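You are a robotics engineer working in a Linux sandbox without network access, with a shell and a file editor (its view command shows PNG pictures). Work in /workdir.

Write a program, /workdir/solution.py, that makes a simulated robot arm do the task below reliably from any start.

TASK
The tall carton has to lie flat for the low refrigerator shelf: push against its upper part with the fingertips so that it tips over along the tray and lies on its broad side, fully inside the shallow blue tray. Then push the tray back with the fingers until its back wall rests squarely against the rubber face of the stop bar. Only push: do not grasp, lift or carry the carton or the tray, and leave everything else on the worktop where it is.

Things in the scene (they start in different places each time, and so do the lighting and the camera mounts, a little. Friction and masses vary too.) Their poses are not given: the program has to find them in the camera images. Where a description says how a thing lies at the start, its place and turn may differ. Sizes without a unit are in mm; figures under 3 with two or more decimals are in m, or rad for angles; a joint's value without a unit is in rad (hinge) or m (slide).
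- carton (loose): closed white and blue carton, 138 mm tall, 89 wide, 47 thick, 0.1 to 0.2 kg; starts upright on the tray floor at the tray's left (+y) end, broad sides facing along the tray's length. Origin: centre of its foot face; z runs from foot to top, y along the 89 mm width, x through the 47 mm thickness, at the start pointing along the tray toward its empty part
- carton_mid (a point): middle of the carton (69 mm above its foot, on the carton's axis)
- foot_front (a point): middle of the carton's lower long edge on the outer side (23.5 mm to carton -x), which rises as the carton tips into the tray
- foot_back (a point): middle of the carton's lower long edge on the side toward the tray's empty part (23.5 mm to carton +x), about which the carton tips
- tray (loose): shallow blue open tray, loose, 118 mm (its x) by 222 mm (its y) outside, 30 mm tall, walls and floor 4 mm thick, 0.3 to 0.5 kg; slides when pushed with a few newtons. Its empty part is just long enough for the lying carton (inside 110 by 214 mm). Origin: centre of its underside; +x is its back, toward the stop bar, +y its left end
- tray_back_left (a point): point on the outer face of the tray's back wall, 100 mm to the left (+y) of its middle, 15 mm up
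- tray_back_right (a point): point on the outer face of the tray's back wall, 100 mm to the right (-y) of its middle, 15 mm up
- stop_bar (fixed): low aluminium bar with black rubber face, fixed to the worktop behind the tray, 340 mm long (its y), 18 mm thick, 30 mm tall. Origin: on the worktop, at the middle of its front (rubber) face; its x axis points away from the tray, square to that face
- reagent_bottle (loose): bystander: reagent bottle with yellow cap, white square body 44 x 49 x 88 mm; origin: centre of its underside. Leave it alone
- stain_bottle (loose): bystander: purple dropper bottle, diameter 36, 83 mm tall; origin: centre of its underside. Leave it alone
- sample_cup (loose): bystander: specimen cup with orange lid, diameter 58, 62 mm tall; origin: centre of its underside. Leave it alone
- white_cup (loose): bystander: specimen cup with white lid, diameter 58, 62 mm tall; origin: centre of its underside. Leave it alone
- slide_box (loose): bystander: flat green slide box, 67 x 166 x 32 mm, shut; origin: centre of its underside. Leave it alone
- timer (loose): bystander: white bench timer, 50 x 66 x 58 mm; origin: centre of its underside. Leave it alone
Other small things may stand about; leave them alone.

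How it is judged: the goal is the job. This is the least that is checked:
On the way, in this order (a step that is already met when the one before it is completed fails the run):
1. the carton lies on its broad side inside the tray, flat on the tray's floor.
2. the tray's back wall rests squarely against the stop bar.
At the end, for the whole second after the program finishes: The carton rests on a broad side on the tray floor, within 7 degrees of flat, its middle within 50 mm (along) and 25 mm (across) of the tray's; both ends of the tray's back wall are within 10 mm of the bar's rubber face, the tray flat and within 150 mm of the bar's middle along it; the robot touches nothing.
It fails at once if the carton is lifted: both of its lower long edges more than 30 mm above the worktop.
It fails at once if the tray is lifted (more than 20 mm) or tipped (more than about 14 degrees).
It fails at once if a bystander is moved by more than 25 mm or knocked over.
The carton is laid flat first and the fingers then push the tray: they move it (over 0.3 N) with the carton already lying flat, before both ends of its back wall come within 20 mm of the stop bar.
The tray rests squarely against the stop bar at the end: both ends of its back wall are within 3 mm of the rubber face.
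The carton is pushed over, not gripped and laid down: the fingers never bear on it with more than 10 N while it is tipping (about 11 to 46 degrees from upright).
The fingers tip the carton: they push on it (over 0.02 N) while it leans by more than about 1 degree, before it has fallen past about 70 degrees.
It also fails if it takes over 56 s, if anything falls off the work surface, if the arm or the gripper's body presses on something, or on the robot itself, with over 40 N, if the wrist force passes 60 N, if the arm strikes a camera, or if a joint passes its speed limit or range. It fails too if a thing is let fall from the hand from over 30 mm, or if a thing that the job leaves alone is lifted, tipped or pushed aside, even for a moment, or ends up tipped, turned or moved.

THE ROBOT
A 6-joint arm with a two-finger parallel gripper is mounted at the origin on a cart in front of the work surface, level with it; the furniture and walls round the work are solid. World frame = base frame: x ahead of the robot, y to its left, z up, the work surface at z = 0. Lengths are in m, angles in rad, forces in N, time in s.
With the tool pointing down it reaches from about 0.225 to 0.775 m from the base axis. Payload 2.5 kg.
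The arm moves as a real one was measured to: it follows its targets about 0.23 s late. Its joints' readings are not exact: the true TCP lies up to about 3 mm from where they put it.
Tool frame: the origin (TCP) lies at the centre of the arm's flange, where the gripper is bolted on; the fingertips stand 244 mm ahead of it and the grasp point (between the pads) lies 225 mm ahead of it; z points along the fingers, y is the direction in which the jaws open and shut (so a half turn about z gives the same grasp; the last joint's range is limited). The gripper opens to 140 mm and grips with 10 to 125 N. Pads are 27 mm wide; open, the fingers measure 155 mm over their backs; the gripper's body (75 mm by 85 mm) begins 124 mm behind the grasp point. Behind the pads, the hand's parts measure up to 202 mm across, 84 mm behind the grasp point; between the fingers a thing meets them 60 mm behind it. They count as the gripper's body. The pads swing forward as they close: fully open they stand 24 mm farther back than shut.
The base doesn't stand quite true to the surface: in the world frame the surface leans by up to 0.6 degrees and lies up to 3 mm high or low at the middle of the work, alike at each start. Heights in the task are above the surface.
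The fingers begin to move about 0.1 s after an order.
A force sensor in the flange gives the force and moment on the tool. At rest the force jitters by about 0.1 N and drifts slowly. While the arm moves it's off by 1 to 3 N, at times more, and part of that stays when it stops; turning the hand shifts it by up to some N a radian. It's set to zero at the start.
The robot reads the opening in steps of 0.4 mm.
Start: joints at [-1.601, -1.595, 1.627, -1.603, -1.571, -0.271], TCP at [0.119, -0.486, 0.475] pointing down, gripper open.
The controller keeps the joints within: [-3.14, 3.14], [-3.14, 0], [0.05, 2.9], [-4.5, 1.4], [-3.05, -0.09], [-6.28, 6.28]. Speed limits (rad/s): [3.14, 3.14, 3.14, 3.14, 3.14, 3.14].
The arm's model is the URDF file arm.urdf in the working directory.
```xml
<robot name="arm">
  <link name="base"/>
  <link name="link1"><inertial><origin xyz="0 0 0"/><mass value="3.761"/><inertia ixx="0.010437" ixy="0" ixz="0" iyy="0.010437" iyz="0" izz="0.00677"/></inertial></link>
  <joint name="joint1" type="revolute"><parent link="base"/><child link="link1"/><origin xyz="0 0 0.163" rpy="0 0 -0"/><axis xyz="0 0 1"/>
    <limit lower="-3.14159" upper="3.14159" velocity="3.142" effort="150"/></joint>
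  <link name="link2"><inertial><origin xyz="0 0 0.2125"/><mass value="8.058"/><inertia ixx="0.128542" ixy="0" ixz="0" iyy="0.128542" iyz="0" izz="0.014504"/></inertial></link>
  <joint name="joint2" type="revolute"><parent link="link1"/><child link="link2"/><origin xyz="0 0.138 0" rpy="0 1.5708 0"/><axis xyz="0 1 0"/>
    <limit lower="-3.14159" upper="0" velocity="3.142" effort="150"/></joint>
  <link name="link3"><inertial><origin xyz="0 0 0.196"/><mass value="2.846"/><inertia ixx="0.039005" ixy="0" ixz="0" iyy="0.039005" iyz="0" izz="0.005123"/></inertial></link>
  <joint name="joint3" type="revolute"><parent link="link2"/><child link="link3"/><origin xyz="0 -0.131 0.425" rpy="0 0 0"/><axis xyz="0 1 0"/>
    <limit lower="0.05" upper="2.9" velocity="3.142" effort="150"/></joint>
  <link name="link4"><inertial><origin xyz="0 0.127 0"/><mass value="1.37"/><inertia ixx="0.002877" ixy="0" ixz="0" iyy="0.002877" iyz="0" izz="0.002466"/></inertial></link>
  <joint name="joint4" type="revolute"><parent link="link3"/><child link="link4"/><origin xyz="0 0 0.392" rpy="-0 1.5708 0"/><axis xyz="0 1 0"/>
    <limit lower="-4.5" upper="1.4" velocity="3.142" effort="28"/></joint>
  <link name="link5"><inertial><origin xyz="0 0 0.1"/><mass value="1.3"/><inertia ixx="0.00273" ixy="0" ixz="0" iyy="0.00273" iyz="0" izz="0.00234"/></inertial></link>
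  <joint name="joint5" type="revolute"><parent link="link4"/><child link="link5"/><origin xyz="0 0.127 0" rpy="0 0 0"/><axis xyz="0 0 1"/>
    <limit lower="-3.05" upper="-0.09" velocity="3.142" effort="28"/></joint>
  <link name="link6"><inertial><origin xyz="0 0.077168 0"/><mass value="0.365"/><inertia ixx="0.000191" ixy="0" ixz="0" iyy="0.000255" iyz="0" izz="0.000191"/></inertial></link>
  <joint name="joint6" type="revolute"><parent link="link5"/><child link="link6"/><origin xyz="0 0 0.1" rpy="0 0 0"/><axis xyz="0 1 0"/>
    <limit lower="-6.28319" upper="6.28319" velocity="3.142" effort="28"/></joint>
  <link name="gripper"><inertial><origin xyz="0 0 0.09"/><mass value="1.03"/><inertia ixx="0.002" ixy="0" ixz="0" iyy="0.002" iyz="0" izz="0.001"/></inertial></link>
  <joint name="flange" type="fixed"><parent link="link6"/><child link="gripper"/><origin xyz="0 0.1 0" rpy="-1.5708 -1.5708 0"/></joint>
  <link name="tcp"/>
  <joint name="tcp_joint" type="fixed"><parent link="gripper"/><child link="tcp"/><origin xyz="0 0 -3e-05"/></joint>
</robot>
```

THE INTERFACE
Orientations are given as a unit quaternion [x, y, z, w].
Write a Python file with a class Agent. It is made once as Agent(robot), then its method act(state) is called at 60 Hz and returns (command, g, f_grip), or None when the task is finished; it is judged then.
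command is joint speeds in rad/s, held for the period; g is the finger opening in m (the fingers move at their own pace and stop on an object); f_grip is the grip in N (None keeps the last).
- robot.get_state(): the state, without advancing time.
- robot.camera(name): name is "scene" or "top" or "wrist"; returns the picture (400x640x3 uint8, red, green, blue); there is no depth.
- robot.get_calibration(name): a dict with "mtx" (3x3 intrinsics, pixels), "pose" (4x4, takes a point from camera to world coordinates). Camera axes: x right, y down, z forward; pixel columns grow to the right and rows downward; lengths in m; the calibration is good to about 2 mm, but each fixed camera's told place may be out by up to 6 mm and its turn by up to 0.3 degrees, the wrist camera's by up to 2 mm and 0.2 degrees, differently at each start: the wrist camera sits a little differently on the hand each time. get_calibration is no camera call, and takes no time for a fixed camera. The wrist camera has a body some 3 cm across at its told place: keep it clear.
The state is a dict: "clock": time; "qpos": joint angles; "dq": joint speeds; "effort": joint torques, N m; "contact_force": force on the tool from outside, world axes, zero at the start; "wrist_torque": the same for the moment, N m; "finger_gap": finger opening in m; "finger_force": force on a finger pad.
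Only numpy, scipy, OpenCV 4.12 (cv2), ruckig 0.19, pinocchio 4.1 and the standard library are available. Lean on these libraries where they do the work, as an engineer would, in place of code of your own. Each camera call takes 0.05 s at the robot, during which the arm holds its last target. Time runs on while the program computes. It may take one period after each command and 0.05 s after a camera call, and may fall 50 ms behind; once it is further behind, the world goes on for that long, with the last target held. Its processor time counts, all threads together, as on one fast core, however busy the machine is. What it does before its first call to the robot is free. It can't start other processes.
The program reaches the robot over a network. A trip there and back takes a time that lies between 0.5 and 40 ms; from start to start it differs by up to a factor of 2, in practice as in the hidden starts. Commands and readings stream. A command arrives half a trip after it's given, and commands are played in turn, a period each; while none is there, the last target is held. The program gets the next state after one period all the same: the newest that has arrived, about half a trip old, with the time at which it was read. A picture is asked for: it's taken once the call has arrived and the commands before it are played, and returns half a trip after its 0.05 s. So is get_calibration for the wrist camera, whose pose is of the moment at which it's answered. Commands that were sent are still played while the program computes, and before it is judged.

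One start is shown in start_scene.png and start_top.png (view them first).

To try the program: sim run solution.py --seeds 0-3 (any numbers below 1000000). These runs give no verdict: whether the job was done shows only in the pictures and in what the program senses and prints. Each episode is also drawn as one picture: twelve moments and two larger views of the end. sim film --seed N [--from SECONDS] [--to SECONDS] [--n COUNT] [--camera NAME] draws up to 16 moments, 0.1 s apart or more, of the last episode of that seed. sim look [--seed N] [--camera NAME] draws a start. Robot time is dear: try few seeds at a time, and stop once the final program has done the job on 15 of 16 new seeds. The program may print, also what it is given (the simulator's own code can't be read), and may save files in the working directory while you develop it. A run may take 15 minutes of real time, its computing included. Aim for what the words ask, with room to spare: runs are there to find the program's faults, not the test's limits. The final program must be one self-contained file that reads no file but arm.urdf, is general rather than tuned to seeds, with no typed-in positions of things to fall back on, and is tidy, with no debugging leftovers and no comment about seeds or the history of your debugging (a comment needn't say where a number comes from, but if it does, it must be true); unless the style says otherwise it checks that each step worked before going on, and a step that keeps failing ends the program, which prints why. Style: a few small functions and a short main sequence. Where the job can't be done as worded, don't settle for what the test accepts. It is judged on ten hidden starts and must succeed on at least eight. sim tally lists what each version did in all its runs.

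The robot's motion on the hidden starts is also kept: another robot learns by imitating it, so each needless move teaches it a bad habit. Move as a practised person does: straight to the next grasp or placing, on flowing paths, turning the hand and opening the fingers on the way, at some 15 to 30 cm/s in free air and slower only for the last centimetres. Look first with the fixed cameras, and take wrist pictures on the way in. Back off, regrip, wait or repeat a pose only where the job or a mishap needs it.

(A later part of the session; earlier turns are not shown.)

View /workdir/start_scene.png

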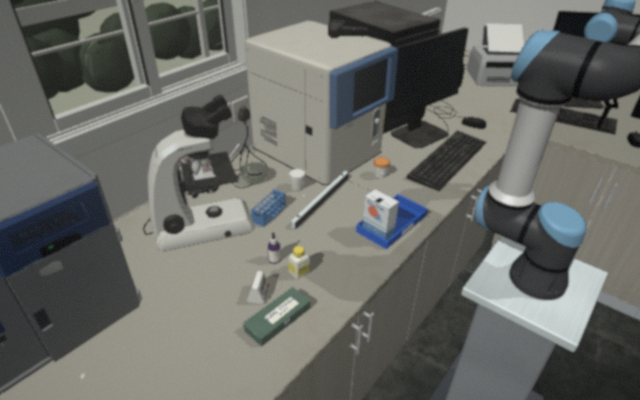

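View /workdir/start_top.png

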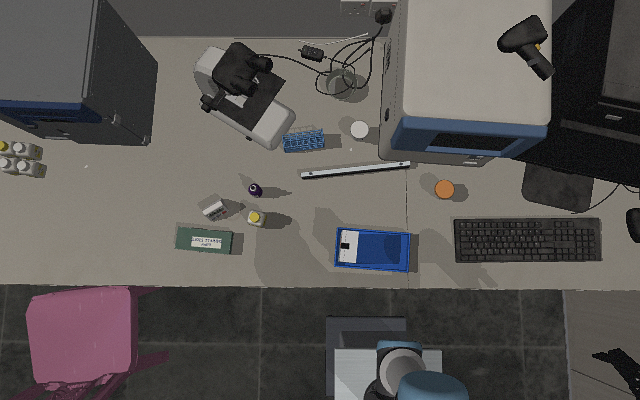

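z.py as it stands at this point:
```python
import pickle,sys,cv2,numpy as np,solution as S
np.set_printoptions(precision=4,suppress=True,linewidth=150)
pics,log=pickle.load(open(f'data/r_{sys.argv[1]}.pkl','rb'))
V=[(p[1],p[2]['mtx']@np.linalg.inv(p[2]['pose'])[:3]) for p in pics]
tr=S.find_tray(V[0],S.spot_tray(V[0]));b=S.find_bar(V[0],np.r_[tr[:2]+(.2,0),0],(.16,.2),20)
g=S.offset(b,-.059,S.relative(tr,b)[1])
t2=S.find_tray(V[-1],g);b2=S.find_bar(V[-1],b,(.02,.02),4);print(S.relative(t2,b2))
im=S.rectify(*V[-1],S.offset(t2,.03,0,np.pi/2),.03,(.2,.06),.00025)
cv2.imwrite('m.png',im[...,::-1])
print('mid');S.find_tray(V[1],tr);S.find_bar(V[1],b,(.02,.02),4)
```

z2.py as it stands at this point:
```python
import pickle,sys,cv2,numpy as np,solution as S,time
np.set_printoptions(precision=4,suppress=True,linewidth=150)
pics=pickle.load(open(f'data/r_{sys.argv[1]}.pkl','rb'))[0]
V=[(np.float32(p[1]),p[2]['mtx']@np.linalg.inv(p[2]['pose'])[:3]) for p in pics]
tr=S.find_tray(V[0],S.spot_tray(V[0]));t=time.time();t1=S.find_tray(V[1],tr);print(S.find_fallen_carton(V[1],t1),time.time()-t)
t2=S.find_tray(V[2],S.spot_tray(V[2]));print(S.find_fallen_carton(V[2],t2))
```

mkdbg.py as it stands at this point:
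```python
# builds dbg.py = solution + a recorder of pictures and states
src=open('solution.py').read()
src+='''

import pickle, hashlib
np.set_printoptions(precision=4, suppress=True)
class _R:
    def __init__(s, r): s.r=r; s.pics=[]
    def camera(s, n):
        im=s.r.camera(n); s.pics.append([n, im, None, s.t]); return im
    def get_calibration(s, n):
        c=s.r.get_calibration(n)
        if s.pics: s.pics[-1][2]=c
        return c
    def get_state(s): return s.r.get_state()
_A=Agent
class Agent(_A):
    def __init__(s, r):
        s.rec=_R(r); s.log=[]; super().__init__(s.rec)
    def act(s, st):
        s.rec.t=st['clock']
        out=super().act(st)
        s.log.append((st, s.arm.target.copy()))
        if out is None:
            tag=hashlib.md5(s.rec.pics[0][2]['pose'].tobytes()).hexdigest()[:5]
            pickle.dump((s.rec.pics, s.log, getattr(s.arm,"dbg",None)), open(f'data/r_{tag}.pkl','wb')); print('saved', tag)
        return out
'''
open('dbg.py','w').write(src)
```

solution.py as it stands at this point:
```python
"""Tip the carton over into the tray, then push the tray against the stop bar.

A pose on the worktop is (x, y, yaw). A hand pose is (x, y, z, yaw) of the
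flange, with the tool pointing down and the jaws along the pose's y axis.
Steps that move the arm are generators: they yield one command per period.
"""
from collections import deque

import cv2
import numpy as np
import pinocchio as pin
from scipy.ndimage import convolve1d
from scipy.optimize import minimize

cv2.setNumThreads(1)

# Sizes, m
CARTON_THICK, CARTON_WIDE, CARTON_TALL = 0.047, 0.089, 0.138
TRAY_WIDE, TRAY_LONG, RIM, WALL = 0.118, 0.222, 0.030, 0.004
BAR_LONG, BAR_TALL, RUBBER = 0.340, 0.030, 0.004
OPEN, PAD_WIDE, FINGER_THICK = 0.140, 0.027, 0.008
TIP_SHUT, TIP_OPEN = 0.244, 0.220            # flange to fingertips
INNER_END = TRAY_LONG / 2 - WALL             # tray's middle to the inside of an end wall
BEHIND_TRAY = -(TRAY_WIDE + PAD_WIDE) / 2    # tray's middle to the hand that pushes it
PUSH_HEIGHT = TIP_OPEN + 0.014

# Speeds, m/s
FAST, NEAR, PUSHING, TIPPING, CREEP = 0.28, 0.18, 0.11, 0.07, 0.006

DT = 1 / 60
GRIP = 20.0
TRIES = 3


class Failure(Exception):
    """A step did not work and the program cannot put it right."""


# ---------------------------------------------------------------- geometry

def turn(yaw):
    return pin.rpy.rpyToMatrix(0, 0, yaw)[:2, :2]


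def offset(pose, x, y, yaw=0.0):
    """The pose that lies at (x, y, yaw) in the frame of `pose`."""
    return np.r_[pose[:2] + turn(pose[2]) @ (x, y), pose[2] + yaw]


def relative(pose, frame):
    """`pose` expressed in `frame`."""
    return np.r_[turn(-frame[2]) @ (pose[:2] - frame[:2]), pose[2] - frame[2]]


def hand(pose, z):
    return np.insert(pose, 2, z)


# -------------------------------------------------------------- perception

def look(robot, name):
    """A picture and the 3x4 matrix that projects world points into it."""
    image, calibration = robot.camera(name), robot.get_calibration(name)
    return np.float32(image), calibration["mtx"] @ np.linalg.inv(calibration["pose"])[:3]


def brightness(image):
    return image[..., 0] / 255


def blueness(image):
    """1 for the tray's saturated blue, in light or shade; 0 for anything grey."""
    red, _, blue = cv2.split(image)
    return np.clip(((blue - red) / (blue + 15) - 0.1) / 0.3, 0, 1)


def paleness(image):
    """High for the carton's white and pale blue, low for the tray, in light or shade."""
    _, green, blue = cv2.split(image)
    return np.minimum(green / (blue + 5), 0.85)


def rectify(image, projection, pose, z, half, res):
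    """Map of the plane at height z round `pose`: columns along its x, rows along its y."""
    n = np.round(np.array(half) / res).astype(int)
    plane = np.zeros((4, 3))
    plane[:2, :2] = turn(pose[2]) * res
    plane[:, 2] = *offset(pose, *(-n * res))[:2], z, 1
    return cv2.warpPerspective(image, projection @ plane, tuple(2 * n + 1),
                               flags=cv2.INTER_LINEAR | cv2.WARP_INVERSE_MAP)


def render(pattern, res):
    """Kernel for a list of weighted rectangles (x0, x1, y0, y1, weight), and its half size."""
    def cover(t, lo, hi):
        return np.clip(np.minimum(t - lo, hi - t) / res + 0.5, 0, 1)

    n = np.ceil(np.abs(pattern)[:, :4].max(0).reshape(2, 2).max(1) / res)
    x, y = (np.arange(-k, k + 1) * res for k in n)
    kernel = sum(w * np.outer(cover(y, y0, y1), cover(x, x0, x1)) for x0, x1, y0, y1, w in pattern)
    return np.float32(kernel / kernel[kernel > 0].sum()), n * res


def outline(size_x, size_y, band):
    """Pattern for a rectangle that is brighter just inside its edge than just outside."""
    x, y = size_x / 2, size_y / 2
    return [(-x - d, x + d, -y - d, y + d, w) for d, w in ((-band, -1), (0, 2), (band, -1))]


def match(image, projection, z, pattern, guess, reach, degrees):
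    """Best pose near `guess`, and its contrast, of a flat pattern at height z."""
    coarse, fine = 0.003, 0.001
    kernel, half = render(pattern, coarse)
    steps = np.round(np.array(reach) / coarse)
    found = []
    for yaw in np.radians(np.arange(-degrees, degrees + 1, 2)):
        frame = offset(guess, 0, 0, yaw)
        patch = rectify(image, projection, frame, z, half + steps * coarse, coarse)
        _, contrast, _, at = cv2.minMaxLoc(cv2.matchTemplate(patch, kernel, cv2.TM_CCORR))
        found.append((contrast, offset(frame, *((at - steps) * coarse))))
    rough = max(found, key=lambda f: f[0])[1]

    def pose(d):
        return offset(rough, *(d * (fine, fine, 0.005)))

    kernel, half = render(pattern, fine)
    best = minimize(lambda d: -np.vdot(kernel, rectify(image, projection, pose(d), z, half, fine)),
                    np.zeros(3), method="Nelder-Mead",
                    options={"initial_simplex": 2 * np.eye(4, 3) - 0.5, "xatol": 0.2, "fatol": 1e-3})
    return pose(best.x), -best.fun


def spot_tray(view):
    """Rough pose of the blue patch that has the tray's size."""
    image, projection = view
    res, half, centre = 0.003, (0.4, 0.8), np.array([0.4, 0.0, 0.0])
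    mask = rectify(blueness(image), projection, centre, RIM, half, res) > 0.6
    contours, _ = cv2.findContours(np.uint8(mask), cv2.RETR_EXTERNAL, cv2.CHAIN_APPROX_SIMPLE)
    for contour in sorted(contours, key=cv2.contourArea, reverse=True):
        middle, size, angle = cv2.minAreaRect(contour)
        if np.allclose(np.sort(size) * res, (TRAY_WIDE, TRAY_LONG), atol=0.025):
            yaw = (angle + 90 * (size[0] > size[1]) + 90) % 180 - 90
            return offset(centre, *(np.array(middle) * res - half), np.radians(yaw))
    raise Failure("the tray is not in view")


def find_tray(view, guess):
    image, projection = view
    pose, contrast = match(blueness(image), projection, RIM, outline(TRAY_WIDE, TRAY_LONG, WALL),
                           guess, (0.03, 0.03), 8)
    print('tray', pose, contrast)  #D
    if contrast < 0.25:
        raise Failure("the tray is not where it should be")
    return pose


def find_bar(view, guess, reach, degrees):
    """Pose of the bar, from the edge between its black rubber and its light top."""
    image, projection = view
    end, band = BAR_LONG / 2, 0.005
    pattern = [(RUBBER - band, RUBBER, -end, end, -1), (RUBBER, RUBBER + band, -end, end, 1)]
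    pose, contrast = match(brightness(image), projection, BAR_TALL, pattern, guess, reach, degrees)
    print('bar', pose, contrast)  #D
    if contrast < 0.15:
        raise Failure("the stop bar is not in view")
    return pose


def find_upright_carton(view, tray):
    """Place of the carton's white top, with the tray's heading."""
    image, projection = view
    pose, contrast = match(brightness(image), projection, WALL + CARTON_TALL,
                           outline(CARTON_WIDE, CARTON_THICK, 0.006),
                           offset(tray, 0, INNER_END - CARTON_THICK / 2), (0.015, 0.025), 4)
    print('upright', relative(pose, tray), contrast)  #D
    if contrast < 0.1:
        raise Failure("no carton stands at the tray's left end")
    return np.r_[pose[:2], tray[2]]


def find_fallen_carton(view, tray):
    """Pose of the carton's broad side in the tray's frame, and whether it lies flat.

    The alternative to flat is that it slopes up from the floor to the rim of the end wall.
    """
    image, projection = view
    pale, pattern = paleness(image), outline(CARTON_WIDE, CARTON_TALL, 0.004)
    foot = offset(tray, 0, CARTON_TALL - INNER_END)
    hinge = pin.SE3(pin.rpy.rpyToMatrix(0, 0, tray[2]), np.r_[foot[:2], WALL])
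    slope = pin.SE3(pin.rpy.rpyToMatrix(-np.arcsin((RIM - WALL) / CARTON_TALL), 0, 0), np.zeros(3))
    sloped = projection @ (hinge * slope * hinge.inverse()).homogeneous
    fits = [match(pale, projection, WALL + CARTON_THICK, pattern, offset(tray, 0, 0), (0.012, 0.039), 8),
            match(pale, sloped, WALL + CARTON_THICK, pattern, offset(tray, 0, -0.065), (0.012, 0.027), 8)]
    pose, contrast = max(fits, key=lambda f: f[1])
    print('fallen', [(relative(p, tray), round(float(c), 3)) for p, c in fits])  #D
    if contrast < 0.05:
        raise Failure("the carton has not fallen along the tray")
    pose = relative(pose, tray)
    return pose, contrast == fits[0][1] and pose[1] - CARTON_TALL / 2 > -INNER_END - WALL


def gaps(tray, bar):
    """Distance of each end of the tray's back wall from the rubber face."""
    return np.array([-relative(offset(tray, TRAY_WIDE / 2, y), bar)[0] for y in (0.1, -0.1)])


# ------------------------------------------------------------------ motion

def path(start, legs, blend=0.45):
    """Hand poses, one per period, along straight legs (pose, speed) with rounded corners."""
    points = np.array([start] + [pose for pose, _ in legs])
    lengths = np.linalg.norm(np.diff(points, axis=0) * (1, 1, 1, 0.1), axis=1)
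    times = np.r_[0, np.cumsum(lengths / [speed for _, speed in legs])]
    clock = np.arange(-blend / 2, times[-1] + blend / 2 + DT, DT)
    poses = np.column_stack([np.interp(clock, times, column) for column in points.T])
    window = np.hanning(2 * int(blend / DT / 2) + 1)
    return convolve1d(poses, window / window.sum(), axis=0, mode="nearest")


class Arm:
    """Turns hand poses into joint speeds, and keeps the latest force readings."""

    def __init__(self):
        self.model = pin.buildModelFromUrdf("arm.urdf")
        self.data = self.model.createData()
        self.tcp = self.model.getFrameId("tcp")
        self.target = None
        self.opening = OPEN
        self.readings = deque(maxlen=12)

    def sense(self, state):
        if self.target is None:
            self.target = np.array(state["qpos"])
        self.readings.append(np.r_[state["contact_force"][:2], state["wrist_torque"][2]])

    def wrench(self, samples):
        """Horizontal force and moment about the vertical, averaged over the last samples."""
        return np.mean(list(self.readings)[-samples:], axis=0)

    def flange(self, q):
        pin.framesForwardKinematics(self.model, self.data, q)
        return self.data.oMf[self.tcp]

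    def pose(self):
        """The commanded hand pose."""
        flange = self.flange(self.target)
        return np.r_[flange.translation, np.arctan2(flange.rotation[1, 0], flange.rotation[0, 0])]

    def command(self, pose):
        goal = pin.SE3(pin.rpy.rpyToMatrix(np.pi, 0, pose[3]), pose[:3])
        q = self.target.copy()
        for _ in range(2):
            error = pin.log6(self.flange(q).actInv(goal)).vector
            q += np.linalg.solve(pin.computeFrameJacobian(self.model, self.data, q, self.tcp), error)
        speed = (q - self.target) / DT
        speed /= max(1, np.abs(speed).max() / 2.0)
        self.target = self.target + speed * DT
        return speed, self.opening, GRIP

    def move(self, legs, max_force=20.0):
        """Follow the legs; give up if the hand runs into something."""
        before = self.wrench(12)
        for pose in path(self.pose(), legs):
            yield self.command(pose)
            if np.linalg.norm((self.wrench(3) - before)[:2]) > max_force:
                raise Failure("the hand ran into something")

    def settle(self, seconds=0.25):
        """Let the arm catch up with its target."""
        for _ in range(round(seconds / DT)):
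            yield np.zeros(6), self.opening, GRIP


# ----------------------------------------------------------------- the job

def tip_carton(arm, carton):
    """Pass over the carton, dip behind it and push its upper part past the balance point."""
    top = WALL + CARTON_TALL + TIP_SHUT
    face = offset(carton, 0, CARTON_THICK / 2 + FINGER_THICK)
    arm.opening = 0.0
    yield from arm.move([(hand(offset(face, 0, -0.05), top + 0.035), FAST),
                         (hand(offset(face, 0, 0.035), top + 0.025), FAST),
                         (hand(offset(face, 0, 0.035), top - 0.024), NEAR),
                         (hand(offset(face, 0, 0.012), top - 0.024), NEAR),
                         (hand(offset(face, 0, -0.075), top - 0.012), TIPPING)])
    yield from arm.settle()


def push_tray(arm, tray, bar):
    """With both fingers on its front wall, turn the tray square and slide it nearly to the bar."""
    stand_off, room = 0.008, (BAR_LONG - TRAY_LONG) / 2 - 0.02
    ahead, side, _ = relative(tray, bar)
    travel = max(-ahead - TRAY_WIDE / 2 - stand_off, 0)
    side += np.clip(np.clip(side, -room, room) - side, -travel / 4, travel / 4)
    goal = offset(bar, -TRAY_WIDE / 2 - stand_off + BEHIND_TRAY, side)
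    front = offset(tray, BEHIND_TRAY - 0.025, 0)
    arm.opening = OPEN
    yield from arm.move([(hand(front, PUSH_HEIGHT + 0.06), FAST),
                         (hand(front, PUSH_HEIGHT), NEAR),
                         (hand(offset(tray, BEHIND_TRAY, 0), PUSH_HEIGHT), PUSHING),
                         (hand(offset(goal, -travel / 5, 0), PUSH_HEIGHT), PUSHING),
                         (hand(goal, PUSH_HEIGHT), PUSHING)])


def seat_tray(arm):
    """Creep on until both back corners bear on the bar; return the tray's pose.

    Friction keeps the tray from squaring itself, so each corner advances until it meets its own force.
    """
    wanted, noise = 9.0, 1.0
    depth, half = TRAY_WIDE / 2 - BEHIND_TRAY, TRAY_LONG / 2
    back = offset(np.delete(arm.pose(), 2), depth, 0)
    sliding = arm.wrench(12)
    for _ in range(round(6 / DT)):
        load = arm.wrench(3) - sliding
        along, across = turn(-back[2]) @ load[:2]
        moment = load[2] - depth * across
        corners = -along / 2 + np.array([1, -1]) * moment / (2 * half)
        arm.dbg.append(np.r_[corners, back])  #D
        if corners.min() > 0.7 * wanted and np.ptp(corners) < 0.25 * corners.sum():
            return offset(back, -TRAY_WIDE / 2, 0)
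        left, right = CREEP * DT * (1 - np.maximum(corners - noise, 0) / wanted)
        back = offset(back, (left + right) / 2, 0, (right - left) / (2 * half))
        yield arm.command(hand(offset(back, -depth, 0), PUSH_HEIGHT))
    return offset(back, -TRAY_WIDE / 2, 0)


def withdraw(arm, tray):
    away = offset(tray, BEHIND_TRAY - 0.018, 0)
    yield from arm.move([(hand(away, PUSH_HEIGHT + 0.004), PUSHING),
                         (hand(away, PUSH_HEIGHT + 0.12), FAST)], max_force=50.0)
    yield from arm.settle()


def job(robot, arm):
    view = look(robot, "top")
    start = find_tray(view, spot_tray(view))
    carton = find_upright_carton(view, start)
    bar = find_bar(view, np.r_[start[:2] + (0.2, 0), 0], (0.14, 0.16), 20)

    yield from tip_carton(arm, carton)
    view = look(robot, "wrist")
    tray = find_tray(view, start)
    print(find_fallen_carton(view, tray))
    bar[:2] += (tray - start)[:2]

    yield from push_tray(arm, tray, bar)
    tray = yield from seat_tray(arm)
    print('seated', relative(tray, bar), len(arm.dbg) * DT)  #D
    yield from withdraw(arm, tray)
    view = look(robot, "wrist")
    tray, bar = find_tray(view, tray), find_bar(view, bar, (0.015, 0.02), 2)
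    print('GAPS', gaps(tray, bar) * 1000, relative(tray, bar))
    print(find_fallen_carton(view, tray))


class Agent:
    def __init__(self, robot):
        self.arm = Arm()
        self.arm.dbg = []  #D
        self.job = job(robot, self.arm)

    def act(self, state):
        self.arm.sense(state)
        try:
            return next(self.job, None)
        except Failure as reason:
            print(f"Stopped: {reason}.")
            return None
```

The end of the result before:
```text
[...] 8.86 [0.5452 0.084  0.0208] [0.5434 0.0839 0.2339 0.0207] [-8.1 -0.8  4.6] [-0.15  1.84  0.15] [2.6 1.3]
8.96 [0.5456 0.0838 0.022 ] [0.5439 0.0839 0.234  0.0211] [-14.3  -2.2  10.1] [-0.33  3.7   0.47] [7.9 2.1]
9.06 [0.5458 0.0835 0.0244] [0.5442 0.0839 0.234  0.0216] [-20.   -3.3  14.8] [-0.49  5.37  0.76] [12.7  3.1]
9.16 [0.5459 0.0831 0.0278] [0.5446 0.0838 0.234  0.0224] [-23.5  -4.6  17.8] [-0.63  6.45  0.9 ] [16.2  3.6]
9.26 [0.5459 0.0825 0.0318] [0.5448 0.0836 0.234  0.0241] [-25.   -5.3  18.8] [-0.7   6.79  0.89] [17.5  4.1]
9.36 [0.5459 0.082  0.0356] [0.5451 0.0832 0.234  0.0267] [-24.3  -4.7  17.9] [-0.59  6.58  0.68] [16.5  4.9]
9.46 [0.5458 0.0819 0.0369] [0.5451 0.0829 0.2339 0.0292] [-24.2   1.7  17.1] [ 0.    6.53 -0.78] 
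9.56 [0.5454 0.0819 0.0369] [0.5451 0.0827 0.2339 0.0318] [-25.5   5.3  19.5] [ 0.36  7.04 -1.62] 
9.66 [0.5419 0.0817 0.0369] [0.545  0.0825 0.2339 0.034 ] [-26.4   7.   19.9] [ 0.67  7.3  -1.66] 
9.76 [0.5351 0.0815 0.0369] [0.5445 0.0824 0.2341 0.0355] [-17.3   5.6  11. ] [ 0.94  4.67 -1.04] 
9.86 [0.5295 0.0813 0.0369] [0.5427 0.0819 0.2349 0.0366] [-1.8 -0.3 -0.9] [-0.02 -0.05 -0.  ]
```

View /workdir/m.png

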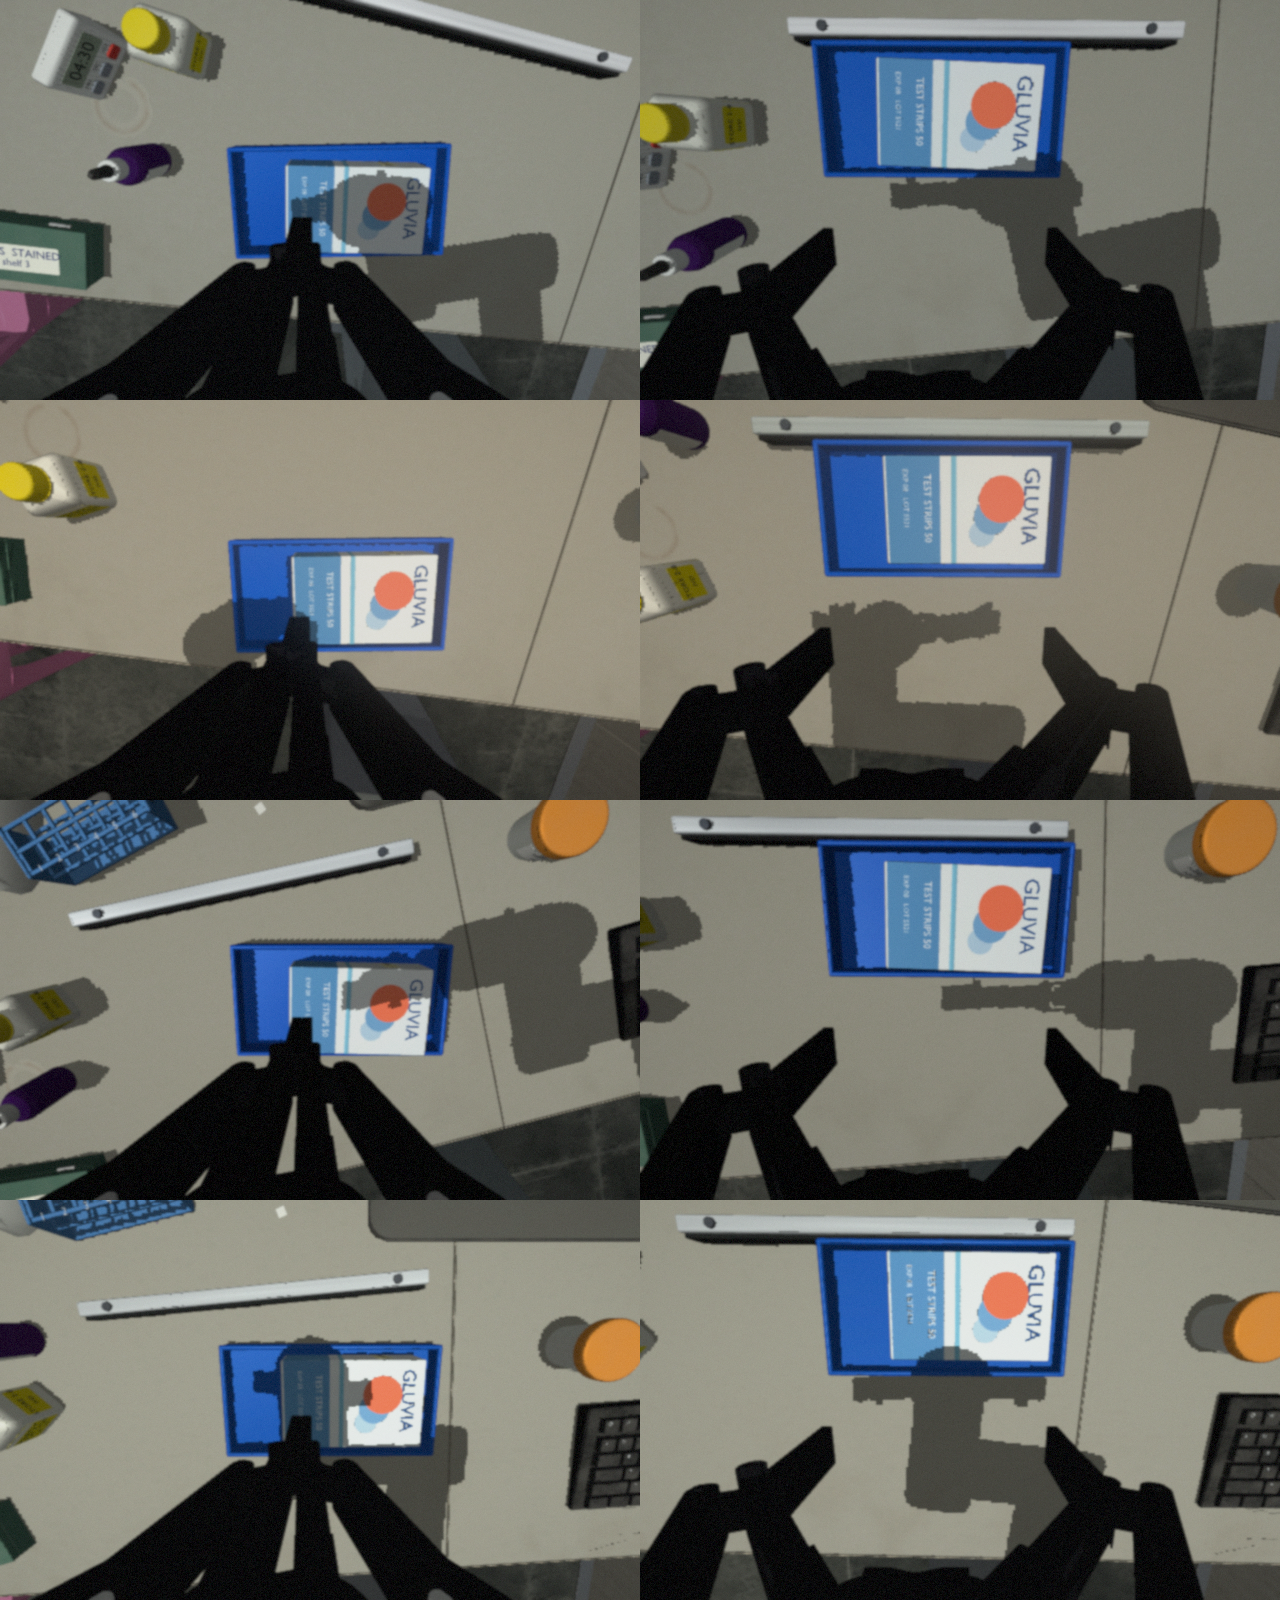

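```bash
cd /workdir; cat > z.py <<'E'
import pickle,sys,cv2,numpy as np,solution as S
np.set_printoptions(precision=4,suppress=True,linewidth=150)
o=[]
for tag in sys.argv[1:]:
    pics=pickle.load(open(f'data/r_{tag}.pkl','rb'))[0]
    V=[(np.float32(p[1]),p[2]['mtx']@np.linalg.inv(p[2]['pose'])[:3]) for p in pics]
    t2=S.find_tray(V[-1],S.spot_tray(V[-1]))
    im=S.rectify(*V[-1],S.offset(t2,.06,0,np.pi/2),.03,(.15,.022),.0002)[:,::-1].copy()
    im[115,::6]=(255,0,0)
    o.append(im[...,::-1])
cv2.imwrite('m.png',np.vstack(o))
E
python z.py 4623c 9a1ae b71a8 44c2e
```

View /workdir/m.png

```text
tray [ 0.6073  0.203  -0.0984] 0.5626891255378723
tray [0.613  0.1909 0.1167] 0.6849643588066101
tray [ 0.6189  0.0933 -0.0937] 0.6643673181533813
tray [0.6161 0.084  0.0267] 0.616171658039093
[ WARN:0@0.432] global loadsave.cpp:1063 imwrite_ Unsupported depth image for selected encoder is fallbacked to CV_8U.
```

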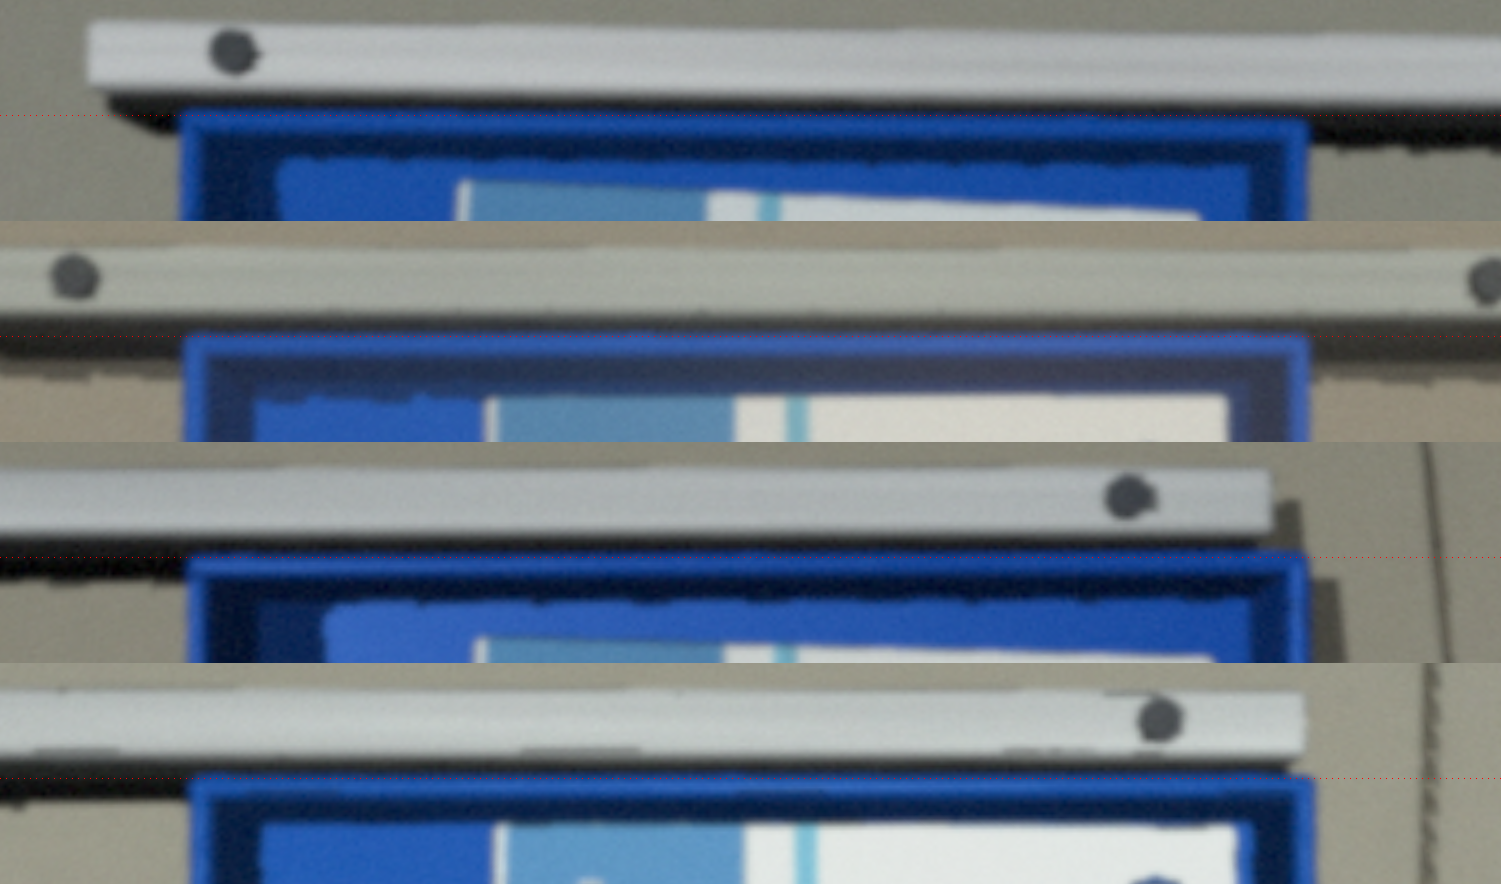

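```bash
cd /workdir; python - <<'E'
s=open('solution.py').read()
def cut(a,b,new):
    global s
    i=s.index(a);j=s.index(b,i) if b else len(s)
    s=s[:i]+new+s[j:]
cut('def paleness','def rectify','')
cut('def match(','def match(','''def edge(x, length, band):
    """Pattern for a line along y that is brighter on its +x side (-x for a negative band)."""
    return [(*sorted((x, x + side * band)), -length / 2, length / 2, side) for side in (1, -1)]


''')
cut('    end, band = BAR_LONG','    print(','''    pose, contrast = match(brightness(image), projection, BAR_TALL, edge(RUBBER, BAR_LONG, 0.005),
                           guess, reach, degrees)
''')
cut('def find_fallen_carton','# ------------------------------------------------------------------ motion','''def find_fallen_carton(view, tray):
    """How the carton lies ("flat", "propped" on the end wall, or None), and its y in the tray."""
    image, projection = view
    foot = offset(tray, 0, CARTON_TALL - INNER_END)
    hinge = pin.SE3(pin.rpy.rpyToMatrix(0, 0, tray[2]), np.r_[foot[:2], WALL])
    slope = pin.SE3(pin.rpy.rpyToMatrix(-np.arcsin((RIM - WALL) / CARTON_TALL), 0, 0), np.zeros(3))
    sloped = projection @ (hinge * slope * hinge.inverse()).homogeneous
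    fits = []
    for lie, plane, middle, reach in (("flat", projection, 0, 0.039), ("propped", sloped, -0.065, 0.027)):
        pose, contrast = match(brightness(image), plane, WALL + CARTON_THICK,
                               outline(CARTON_WIDE, CARTON_TALL, 0.004), offset(tray, 0, middle), (0.012, reach), 8)
        fits.append((contrast, lie, relative(pose, tray)[1]))
    print('fallen', [(round(float(c), 3), l, round(float(y), 4)) for c, l, y in fits])  #D
    contrast, lie, y = max(fits)
    return (lie if contrast > 0.12 else None), y


def measure_gap(view, tray, bar):
    """The wider of the gaps between the rubber face and the ends of the tray's back wall."""
    image, projection = view
    wall, _ = match(blueness(image), projection, RIM, edge(TRAY_WIDE / 2, TRAY_LONG, -WALL), tray, (0, 0), 0)
    print('GAPS', [round(-1000 * float(relative(offset(wall, TRAY_WIDE / 2, y), bar)[0]), 2) for y in (0.1, -0.1)], relative(tray, bar))  #D
    return max(-relative(offset(wall, TRAY_WIDE / 2, y), bar)[0] for y in (0.1, -0.1))


''')
s=s.replace('''        self.target = None
        self.opening''','''        self.target = self.joints = None
        self.opening''')
s=s.replace('''        if self.target is None:
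            self.target = np.array(state["qpos"])
''','''        self.joints = np.array(state["qpos"])
        if self.target is None:
            self.target = self.joints
''')
cut('    def pose(self):','    def command','''    def pose(self, q):
        flange = self.flange(q)
        return np.r_[flange.translation, np.arctan2(flange.rotation[1, 0], flange.rotation[0, 0])]

''')
cut('    def move(','    def settle','''    def move(self, legs):
        for pose in path(self.pose(self.target), legs):
            yield self.command(pose)
            if np.linalg.norm(self.wrench(3)[:2]) > MAX_FORCE:
                raise Failure("the hand ran into something")

''')
s=s.replace('''GRIP = 20.0
TRIES = 3''','''GRIP, MAX_FORCE = 20.0, 45.0                 # N
MAX_GAP = 0.002                              # between the tray and the bar at the end
TRIES = 3''')
s=s.replace("stand_off, room = 0.008","stand_off, room = 0.007").replace("-travel / 4, travel / 4","-travel / 3, travel / 3")
cut('def push_tray','def push_tray','''def nudge_carton(arm, tray, y):
    """Push a carton that is propped on the end wall back until it drops into the tray."""
    low, high = RIM + 0.010 + TIP_SHUT, CARTON_TALL + TIP_SHUT
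    beyond = offset(tray, 0, y - CARTON_TALL / 2 - FINGER_THICK - 0.02)
    inside = offset(tray, 0, -INNER_END - FINGER_THICK + 0.012)
    yield from arm.move([(hand(beyond, high), FAST), (hand(beyond, low), NEAR), (hand(inside, low), TIPPING / 2),
                         (hand(inside, high), NEAR), (hand(tray, high), FAST)])
    yield from arm.settle()


def lay_carton(robot, arm, tray, carton):
    """Get the carton flat on the tray's floor; return the tray's pose as the wrist camera sees it."""
    yield from tip_carton(arm, carton)
    for tries_left in reversed(range(TRIES)):
        view = look(robot, "wrist")
        tray = find_tray(view, tray)
        lie, y = find_fallen_carton(view, tray)
        if lie == "flat":
            return tray
        if not tries_left:
            raise Failure("the carton does not come to lie flat in the tray")
        if lie == "propped":
            yield from nudge_carton(arm, tray, y)
        else:
            yield from arm.move([(arm.pose(arm.target) + (0, 0, 0.07, 0), NEAR)])
            yield from arm.settle()
            yield from tip_carton(arm, find_upright_carton(look(robot, "wrist"), tray))


''')
cut('def seat_tray',None,'''def seat_tray(arm):
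    """Creep on until the whole back wall bears on the bar; return the tray's pose.

    Friction keeps the tray from squaring itself, so the hand turns it about the middle
    of its back wall until the bar's force passes through that point.
    """
    touch, firm, limit, off_centre, max_spin = 3.0, 8.0, 18.0, 0.03, 0.02    # N, N, N, m, rad/s
    depth = TRAY_WIDE / 2 - BEHIND_TRAY
    back = offset(np.delete(arm.pose(arm.target), 2), depth, 0)
    sliding = arm.wrench(12)
    for _ in range(round(5 / DT)):
        load = arm.wrench(3) - sliding
        push, across = -turn(-back[2]) @ load[:2]
        moment = load[2] + depth * across
        arm.dbg.append(np.r_[push, moment, back])  #D
        if push > firm and abs(moment) < off_centre * push:
            break
        spin = max_spin * np.clip(moment / (off_centre * push), -1, 1) if push > touch else 0
        back = offset(back, CREEP * (1 - push / limit) * DT, 0, spin * DT)
        yield arm.command(hand(offset(back, -depth, 0), PUSH_HEIGHT))
    back[2] = arm.pose(arm.joints)[3]    # the target has turned on ahead of the lagging arm
    yield arm.command(hand(offset(back, -depth, 0), PUSH_HEIGHT))
    return offset(back, -TRAY_WIDE / 2, 0)


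def withdraw(arm, tray):
    away = offset(tray, BEHIND_TRAY - 0.018, 0)
    yield from arm.move([(hand(away, PUSH_HEIGHT + 0.004), PUSHING), (hand(away, PUSH_HEIGHT + 0.12), FAST)])
    yield from arm.settle()


def park_tray(robot, arm, tray, bar):
    """Get the tray squarely against the bar, with the carton still flat in it."""
    for _ in range(TRIES):
        yield from push_tray(arm, tray, bar)
        tray = yield from seat_tray(arm)
        print('seated', relative(tray, bar), len(arm.dbg) * DT)  #D
        yield from withdraw(arm, tray)
        view = look(robot, "wrist")
        tray, bar = find_tray(view, tray), find_bar(view, bar, (0.015, 0.02), 2)
        if find_fallen_carton(view, tray)[0] != "flat":
            raise Failure("the carton no longer lies flat in the tray")
        if measure_gap(view, tray, bar) < MAX_GAP:
            return
    raise Failure("the tray does not come to rest squarely against the bar")


def job(robot, arm):
    view = look(robot, "top")
    start = find_tray(view, spot_tray(view))
    carton = find_upright_carton(view, start)
    bar = find_bar(view, np.r_[start[:2] + (0.2, 0), 0], (0.14, 0.16), 20)

    tray = yield from lay_carton(robot, arm, start, carton)
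    bar[:2] += (tray - start)[:2]    # the top camera's error, as the wrist camera shows it
    yield from park_tray(robot, arm, tray, bar)
    print("Done: the carton lies flat in the tray and the tray rests against the bar.")


class Agent:
    def __init__(self, robot):
        self.arm = Arm()
        self.arm.dbg = []  #D
        self.job = job(robot, self.arm)

    def act(self, state):
        self.arm.sense(state)
        try:
            return next(self.job, None)
        except Failure as reason:
            print(f"Stopped: {reason}.")
            return None
''')
open('solution.py','w').write(s)
E
cat > z2.py <<'E'
import pickle,sys,cv2,numpy as np,solution as S,time
np.set_printoptions(precision=4,suppress=True,linewidth=150)
for tag in sys.argv[1:]:
    pics=pickle.load(open(f'data/r_{tag}.pkl','rb'))[0]
    V=[(np.float32(p[1]),p[2]['mtx']@np.linalg.inv(p[2]['pose'])[:3]) for p in pics]
    print('==',tag)
    tr=S.find_tray(V[0],S.spot_tray(V[0]));b=S.find_bar(V[0],np.r_[tr[:2]+(.2,0),0],(.14,.16),20)
    t1=S.find_tray(V[1],tr);S.find_fallen_carton(V[1],t1)
    t2=S.find_tray(V[2],S.spot_tray(V[2]));S.find_fallen_carton(V[2],t2);S.measure_gap(V[2],t2,S.find_bar(V[2],b,(.015,.02),2))
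E
python z2.py 4623c 9a1ae b71a8 44c2e
```

```text
== 4623c
tray [0.4927 0.2433 0.1222] 0.6376417279243469
bar [ 0.665   0.1567 -0.1214] 0.5223254561424255
tray [0.4873 0.2438 0.1153] 0.4487113356590271
fallen [(0.254, 'flat', -0.0156), (0.105, 'propped', -0.0714)]
tray [ 0.6073  0.203  -0.0984] 0.5626891255378723
fallen [(0.397, 'flat', -0.0133), (0.181, 'propped', -0.0696)]
bar [ 0.6616  0.1603 -0.1095] 0.5065364837646484
GAPS [-1.53, -2.11] [-0.0587  0.0365  0.0111]
== 9a1ae
tray [0.438  0.1795 0.1518] 0.8121023178100586
bar [0.668  0.1961 0.1054] 0.4305473864078522
tray [0.4426 0.1727 0.1561] 0.6198900938034058
fallen [(0.328, 'flat', -0.0204), (0.154, 'propped', -0.0757)]
tray [0.613  0.1909 0.1167] 0.6849643588066101
fallen [(0.374, 'flat', -0.0203), (0.161, 'propped', -0.077)]
bar [0.6726 0.1905 0.1154] 0.3614106774330139
GAPS [-1.1, -0.78] [-0.0592  0.0073  0.0013]
== b71a8
tray [ 0.559   0.0901 -0.2908] 0.6575150489807129
bar [ 0.6902  0.1523 -0.1008] 0.4785493314266205
tray [ 0.5555  0.0884 -0.2924] 0.5663293600082397
fallen [(0.242, 'flat', -0.0164), (0.122, 'propped', -0.0722)]
tray [ 0.6189  0.0933 -0.0937] 0.6643673181533813
fallen [(0.419, 'flat', -0.0168), (0.166, 'propped', -0.0732)]
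bar [ 0.6842  0.1514 -0.0928] 0.5071732401847839
GAPS [-1.33, -1.6] [-0.0596 -0.0638 -0.001 ]
== 44c2e
tray [ 0.5698  0.0694 -0.0623] 0.670830488204956
bar [0.6736 0.1387 0.0207] 0.48999106884002686
tray [ 0.5718  0.075  -0.0643] 0.6171663403511047
fallen [(0.325, 'flat', -0.0211), (0.133, 'propped', -0.0461)]
tray [0.6161 0.084  0.0267] 0.616171658039093
fallen [(0.474, 'flat', -0.0218), (0.194, 'propped', -0.0783)]
bar [0.6738 0.143  0.0262] 0.5188891887664795
GAPS [-1.49, -1.7] [-0.0592 -0.0574  0.0006]
```

```bash
cd /workdir; python - <<'E'
s=open('solution.py').read()
s=s.replace('''    wall, _ = match(blueness(image), projection, RIM, edge''','''    blue = (image[..., 2] - image[..., 0]) / 255    # linear, so that blur does not shift the edge
    wall, _ = match(blue, projection, RIM, edge''')
open('solution.py','w').write(s)
E
python z2.py 4623c 9a1ae b71a8 44c2e | grep GAPS; python mkdbg.py
cat dbg.py > tA.py; cat >> tA.py <<'E'

_tip=tip_carton; _n=[0]
def tip_carton(arm, carton):
    _n[0]+=1
    yield from _tip(arm, offset(carton,0,0.055) if _n[0]==1 and False else carton) if _n[0]>1 else _short(arm,carton)
def _short(arm, carton):
    top = WALL + CARTON_TALL + TIP_SHUT
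    face = offset(carton, 0, CARTON_THICK / 2 + FINGER_THICK); arm.opening=0.
    yield from arm.move([(hand(offset(face, 0, -0.05), top + 0.035), FAST),(hand(offset(face, 0, 0.035), top + 0.025), FAST),
       (hand(offset(face, 0, 0.035), top - 0.024), NEAR),(hand(offset(face, 0, -0.015), top - 0.02), TIPPING)])
    yield from arm.settle()
E
cat dbg.py > tB.py; cat >> tB.py <<'E'

_tip=tip_carton
def tip_carton(arm, carton):
    top = WALL + CARTON_TALL + TIP_SHUT
    face = offset(carton, 0, CARTON_THICK / 2 + FINGER_THICK); arm.opening=0.
    low=.038+TIP_SHUT
    yield from arm.move([(hand(offset(face, 0, -0.05), top + 0.035), FAST),(hand(offset(face, 0, 0.035), top + 0.025), FAST),
       (hand(offset(face, 0, 0.035), top - 0.024), NEAR),(hand(offset(face, 0, 0.025), low), NEAR),(hand(offset(face, 0, -0.032), low), .04),(hand(offset(face, 0, 0.01), low), .1),(hand(offset(face, 0, 0.01), top+.04), NEAR)])
    yield from _tip(arm, offset(carton,0,-.032))
E
sim run tA.py --seeds 4-4; sim run tB.py --seeds 5-5
```

```text
GAPS [-0.62, -1.27] [-0.0587  0.0365  0.0111]
GAPS [-0.51, -0.78] [-0.0592  0.0073  0.0013]
GAPS [-0.4, -0.85] [-0.0596 -0.0638 -0.001 ]
GAPS [-0.81, -0.94] [-0.0592 -0.0574  0.0006]
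seed 4: ran (7.11 s)
  peaks (forces smoothed over 0.04 s; joint_speed as a share of its limit): {'wrist_N': 1.25, 'joint_speed': 0.24}
  printed:
    tray [ 0.4686  0.0087 -0.4867] 0.7502716779708862
    upright [ 0.0058  0.076  -0.0065] 0.21891337633132935
    bar [ 0.6449  0.065  -0.106 ] 0.4792526662349701
    tray [ 0.4775  0.0054 -0.4803] 0.6904628276824951
    fallen [(0.075, 'flat', 0.0141), (0.01, 'propped', -0.0917)]
    upright [0.0039 0.0798 0.0142] 0.09194931387901306
    Stopped: no carton stands at the tray's left end.
    saved 7c9bd
seed 4 drawn, picture: /workdir/pics/film_14_4.png
1 run
seed 5: ran (18.2 s, 0.07 s of it while the program computed)
  peaks (forces smoothed over 0.04 s; joint_speed as a share of its limit): {'wrist_N': 25.54, 'joint_speed': 0.29}
  printed:
    tray [ 0.4478  0.1586 -0.0603] 0.8079555630683899
    upright [-0.0046  0.077  -0.022 ] 0.3185259699821472
    bar [ 0.6774  0.0553 -0.0547] 0.4705106317996979
    tray [ 0.4516  0.1568 -0.0475] 0.5892599821090698
    fallen [(0.292, 'flat', -0.0308), (0.176, 'propped', -0.0353)]
    seated [-0.058   0.0383  0.0118] 2.1
    tray [ 0.6251  0.0982 -0.0511] 0.724437952041626
    bar [ 0.6823  0.0587 -0.0468] 0.5808365941047668
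    fallen [(0.427, 'flat', -0.0309), (0.204, 'propped', -0.0877)]
    GAPS [-0.93, -0.94] [-0.059   0.0367 -0.0043]
    Done: the carton lies flat in the tray and the tray rests against the bar.
    saved bae73
seed 5 drawn, picture: /workdir/pics/film_15_5.png
1 run
```

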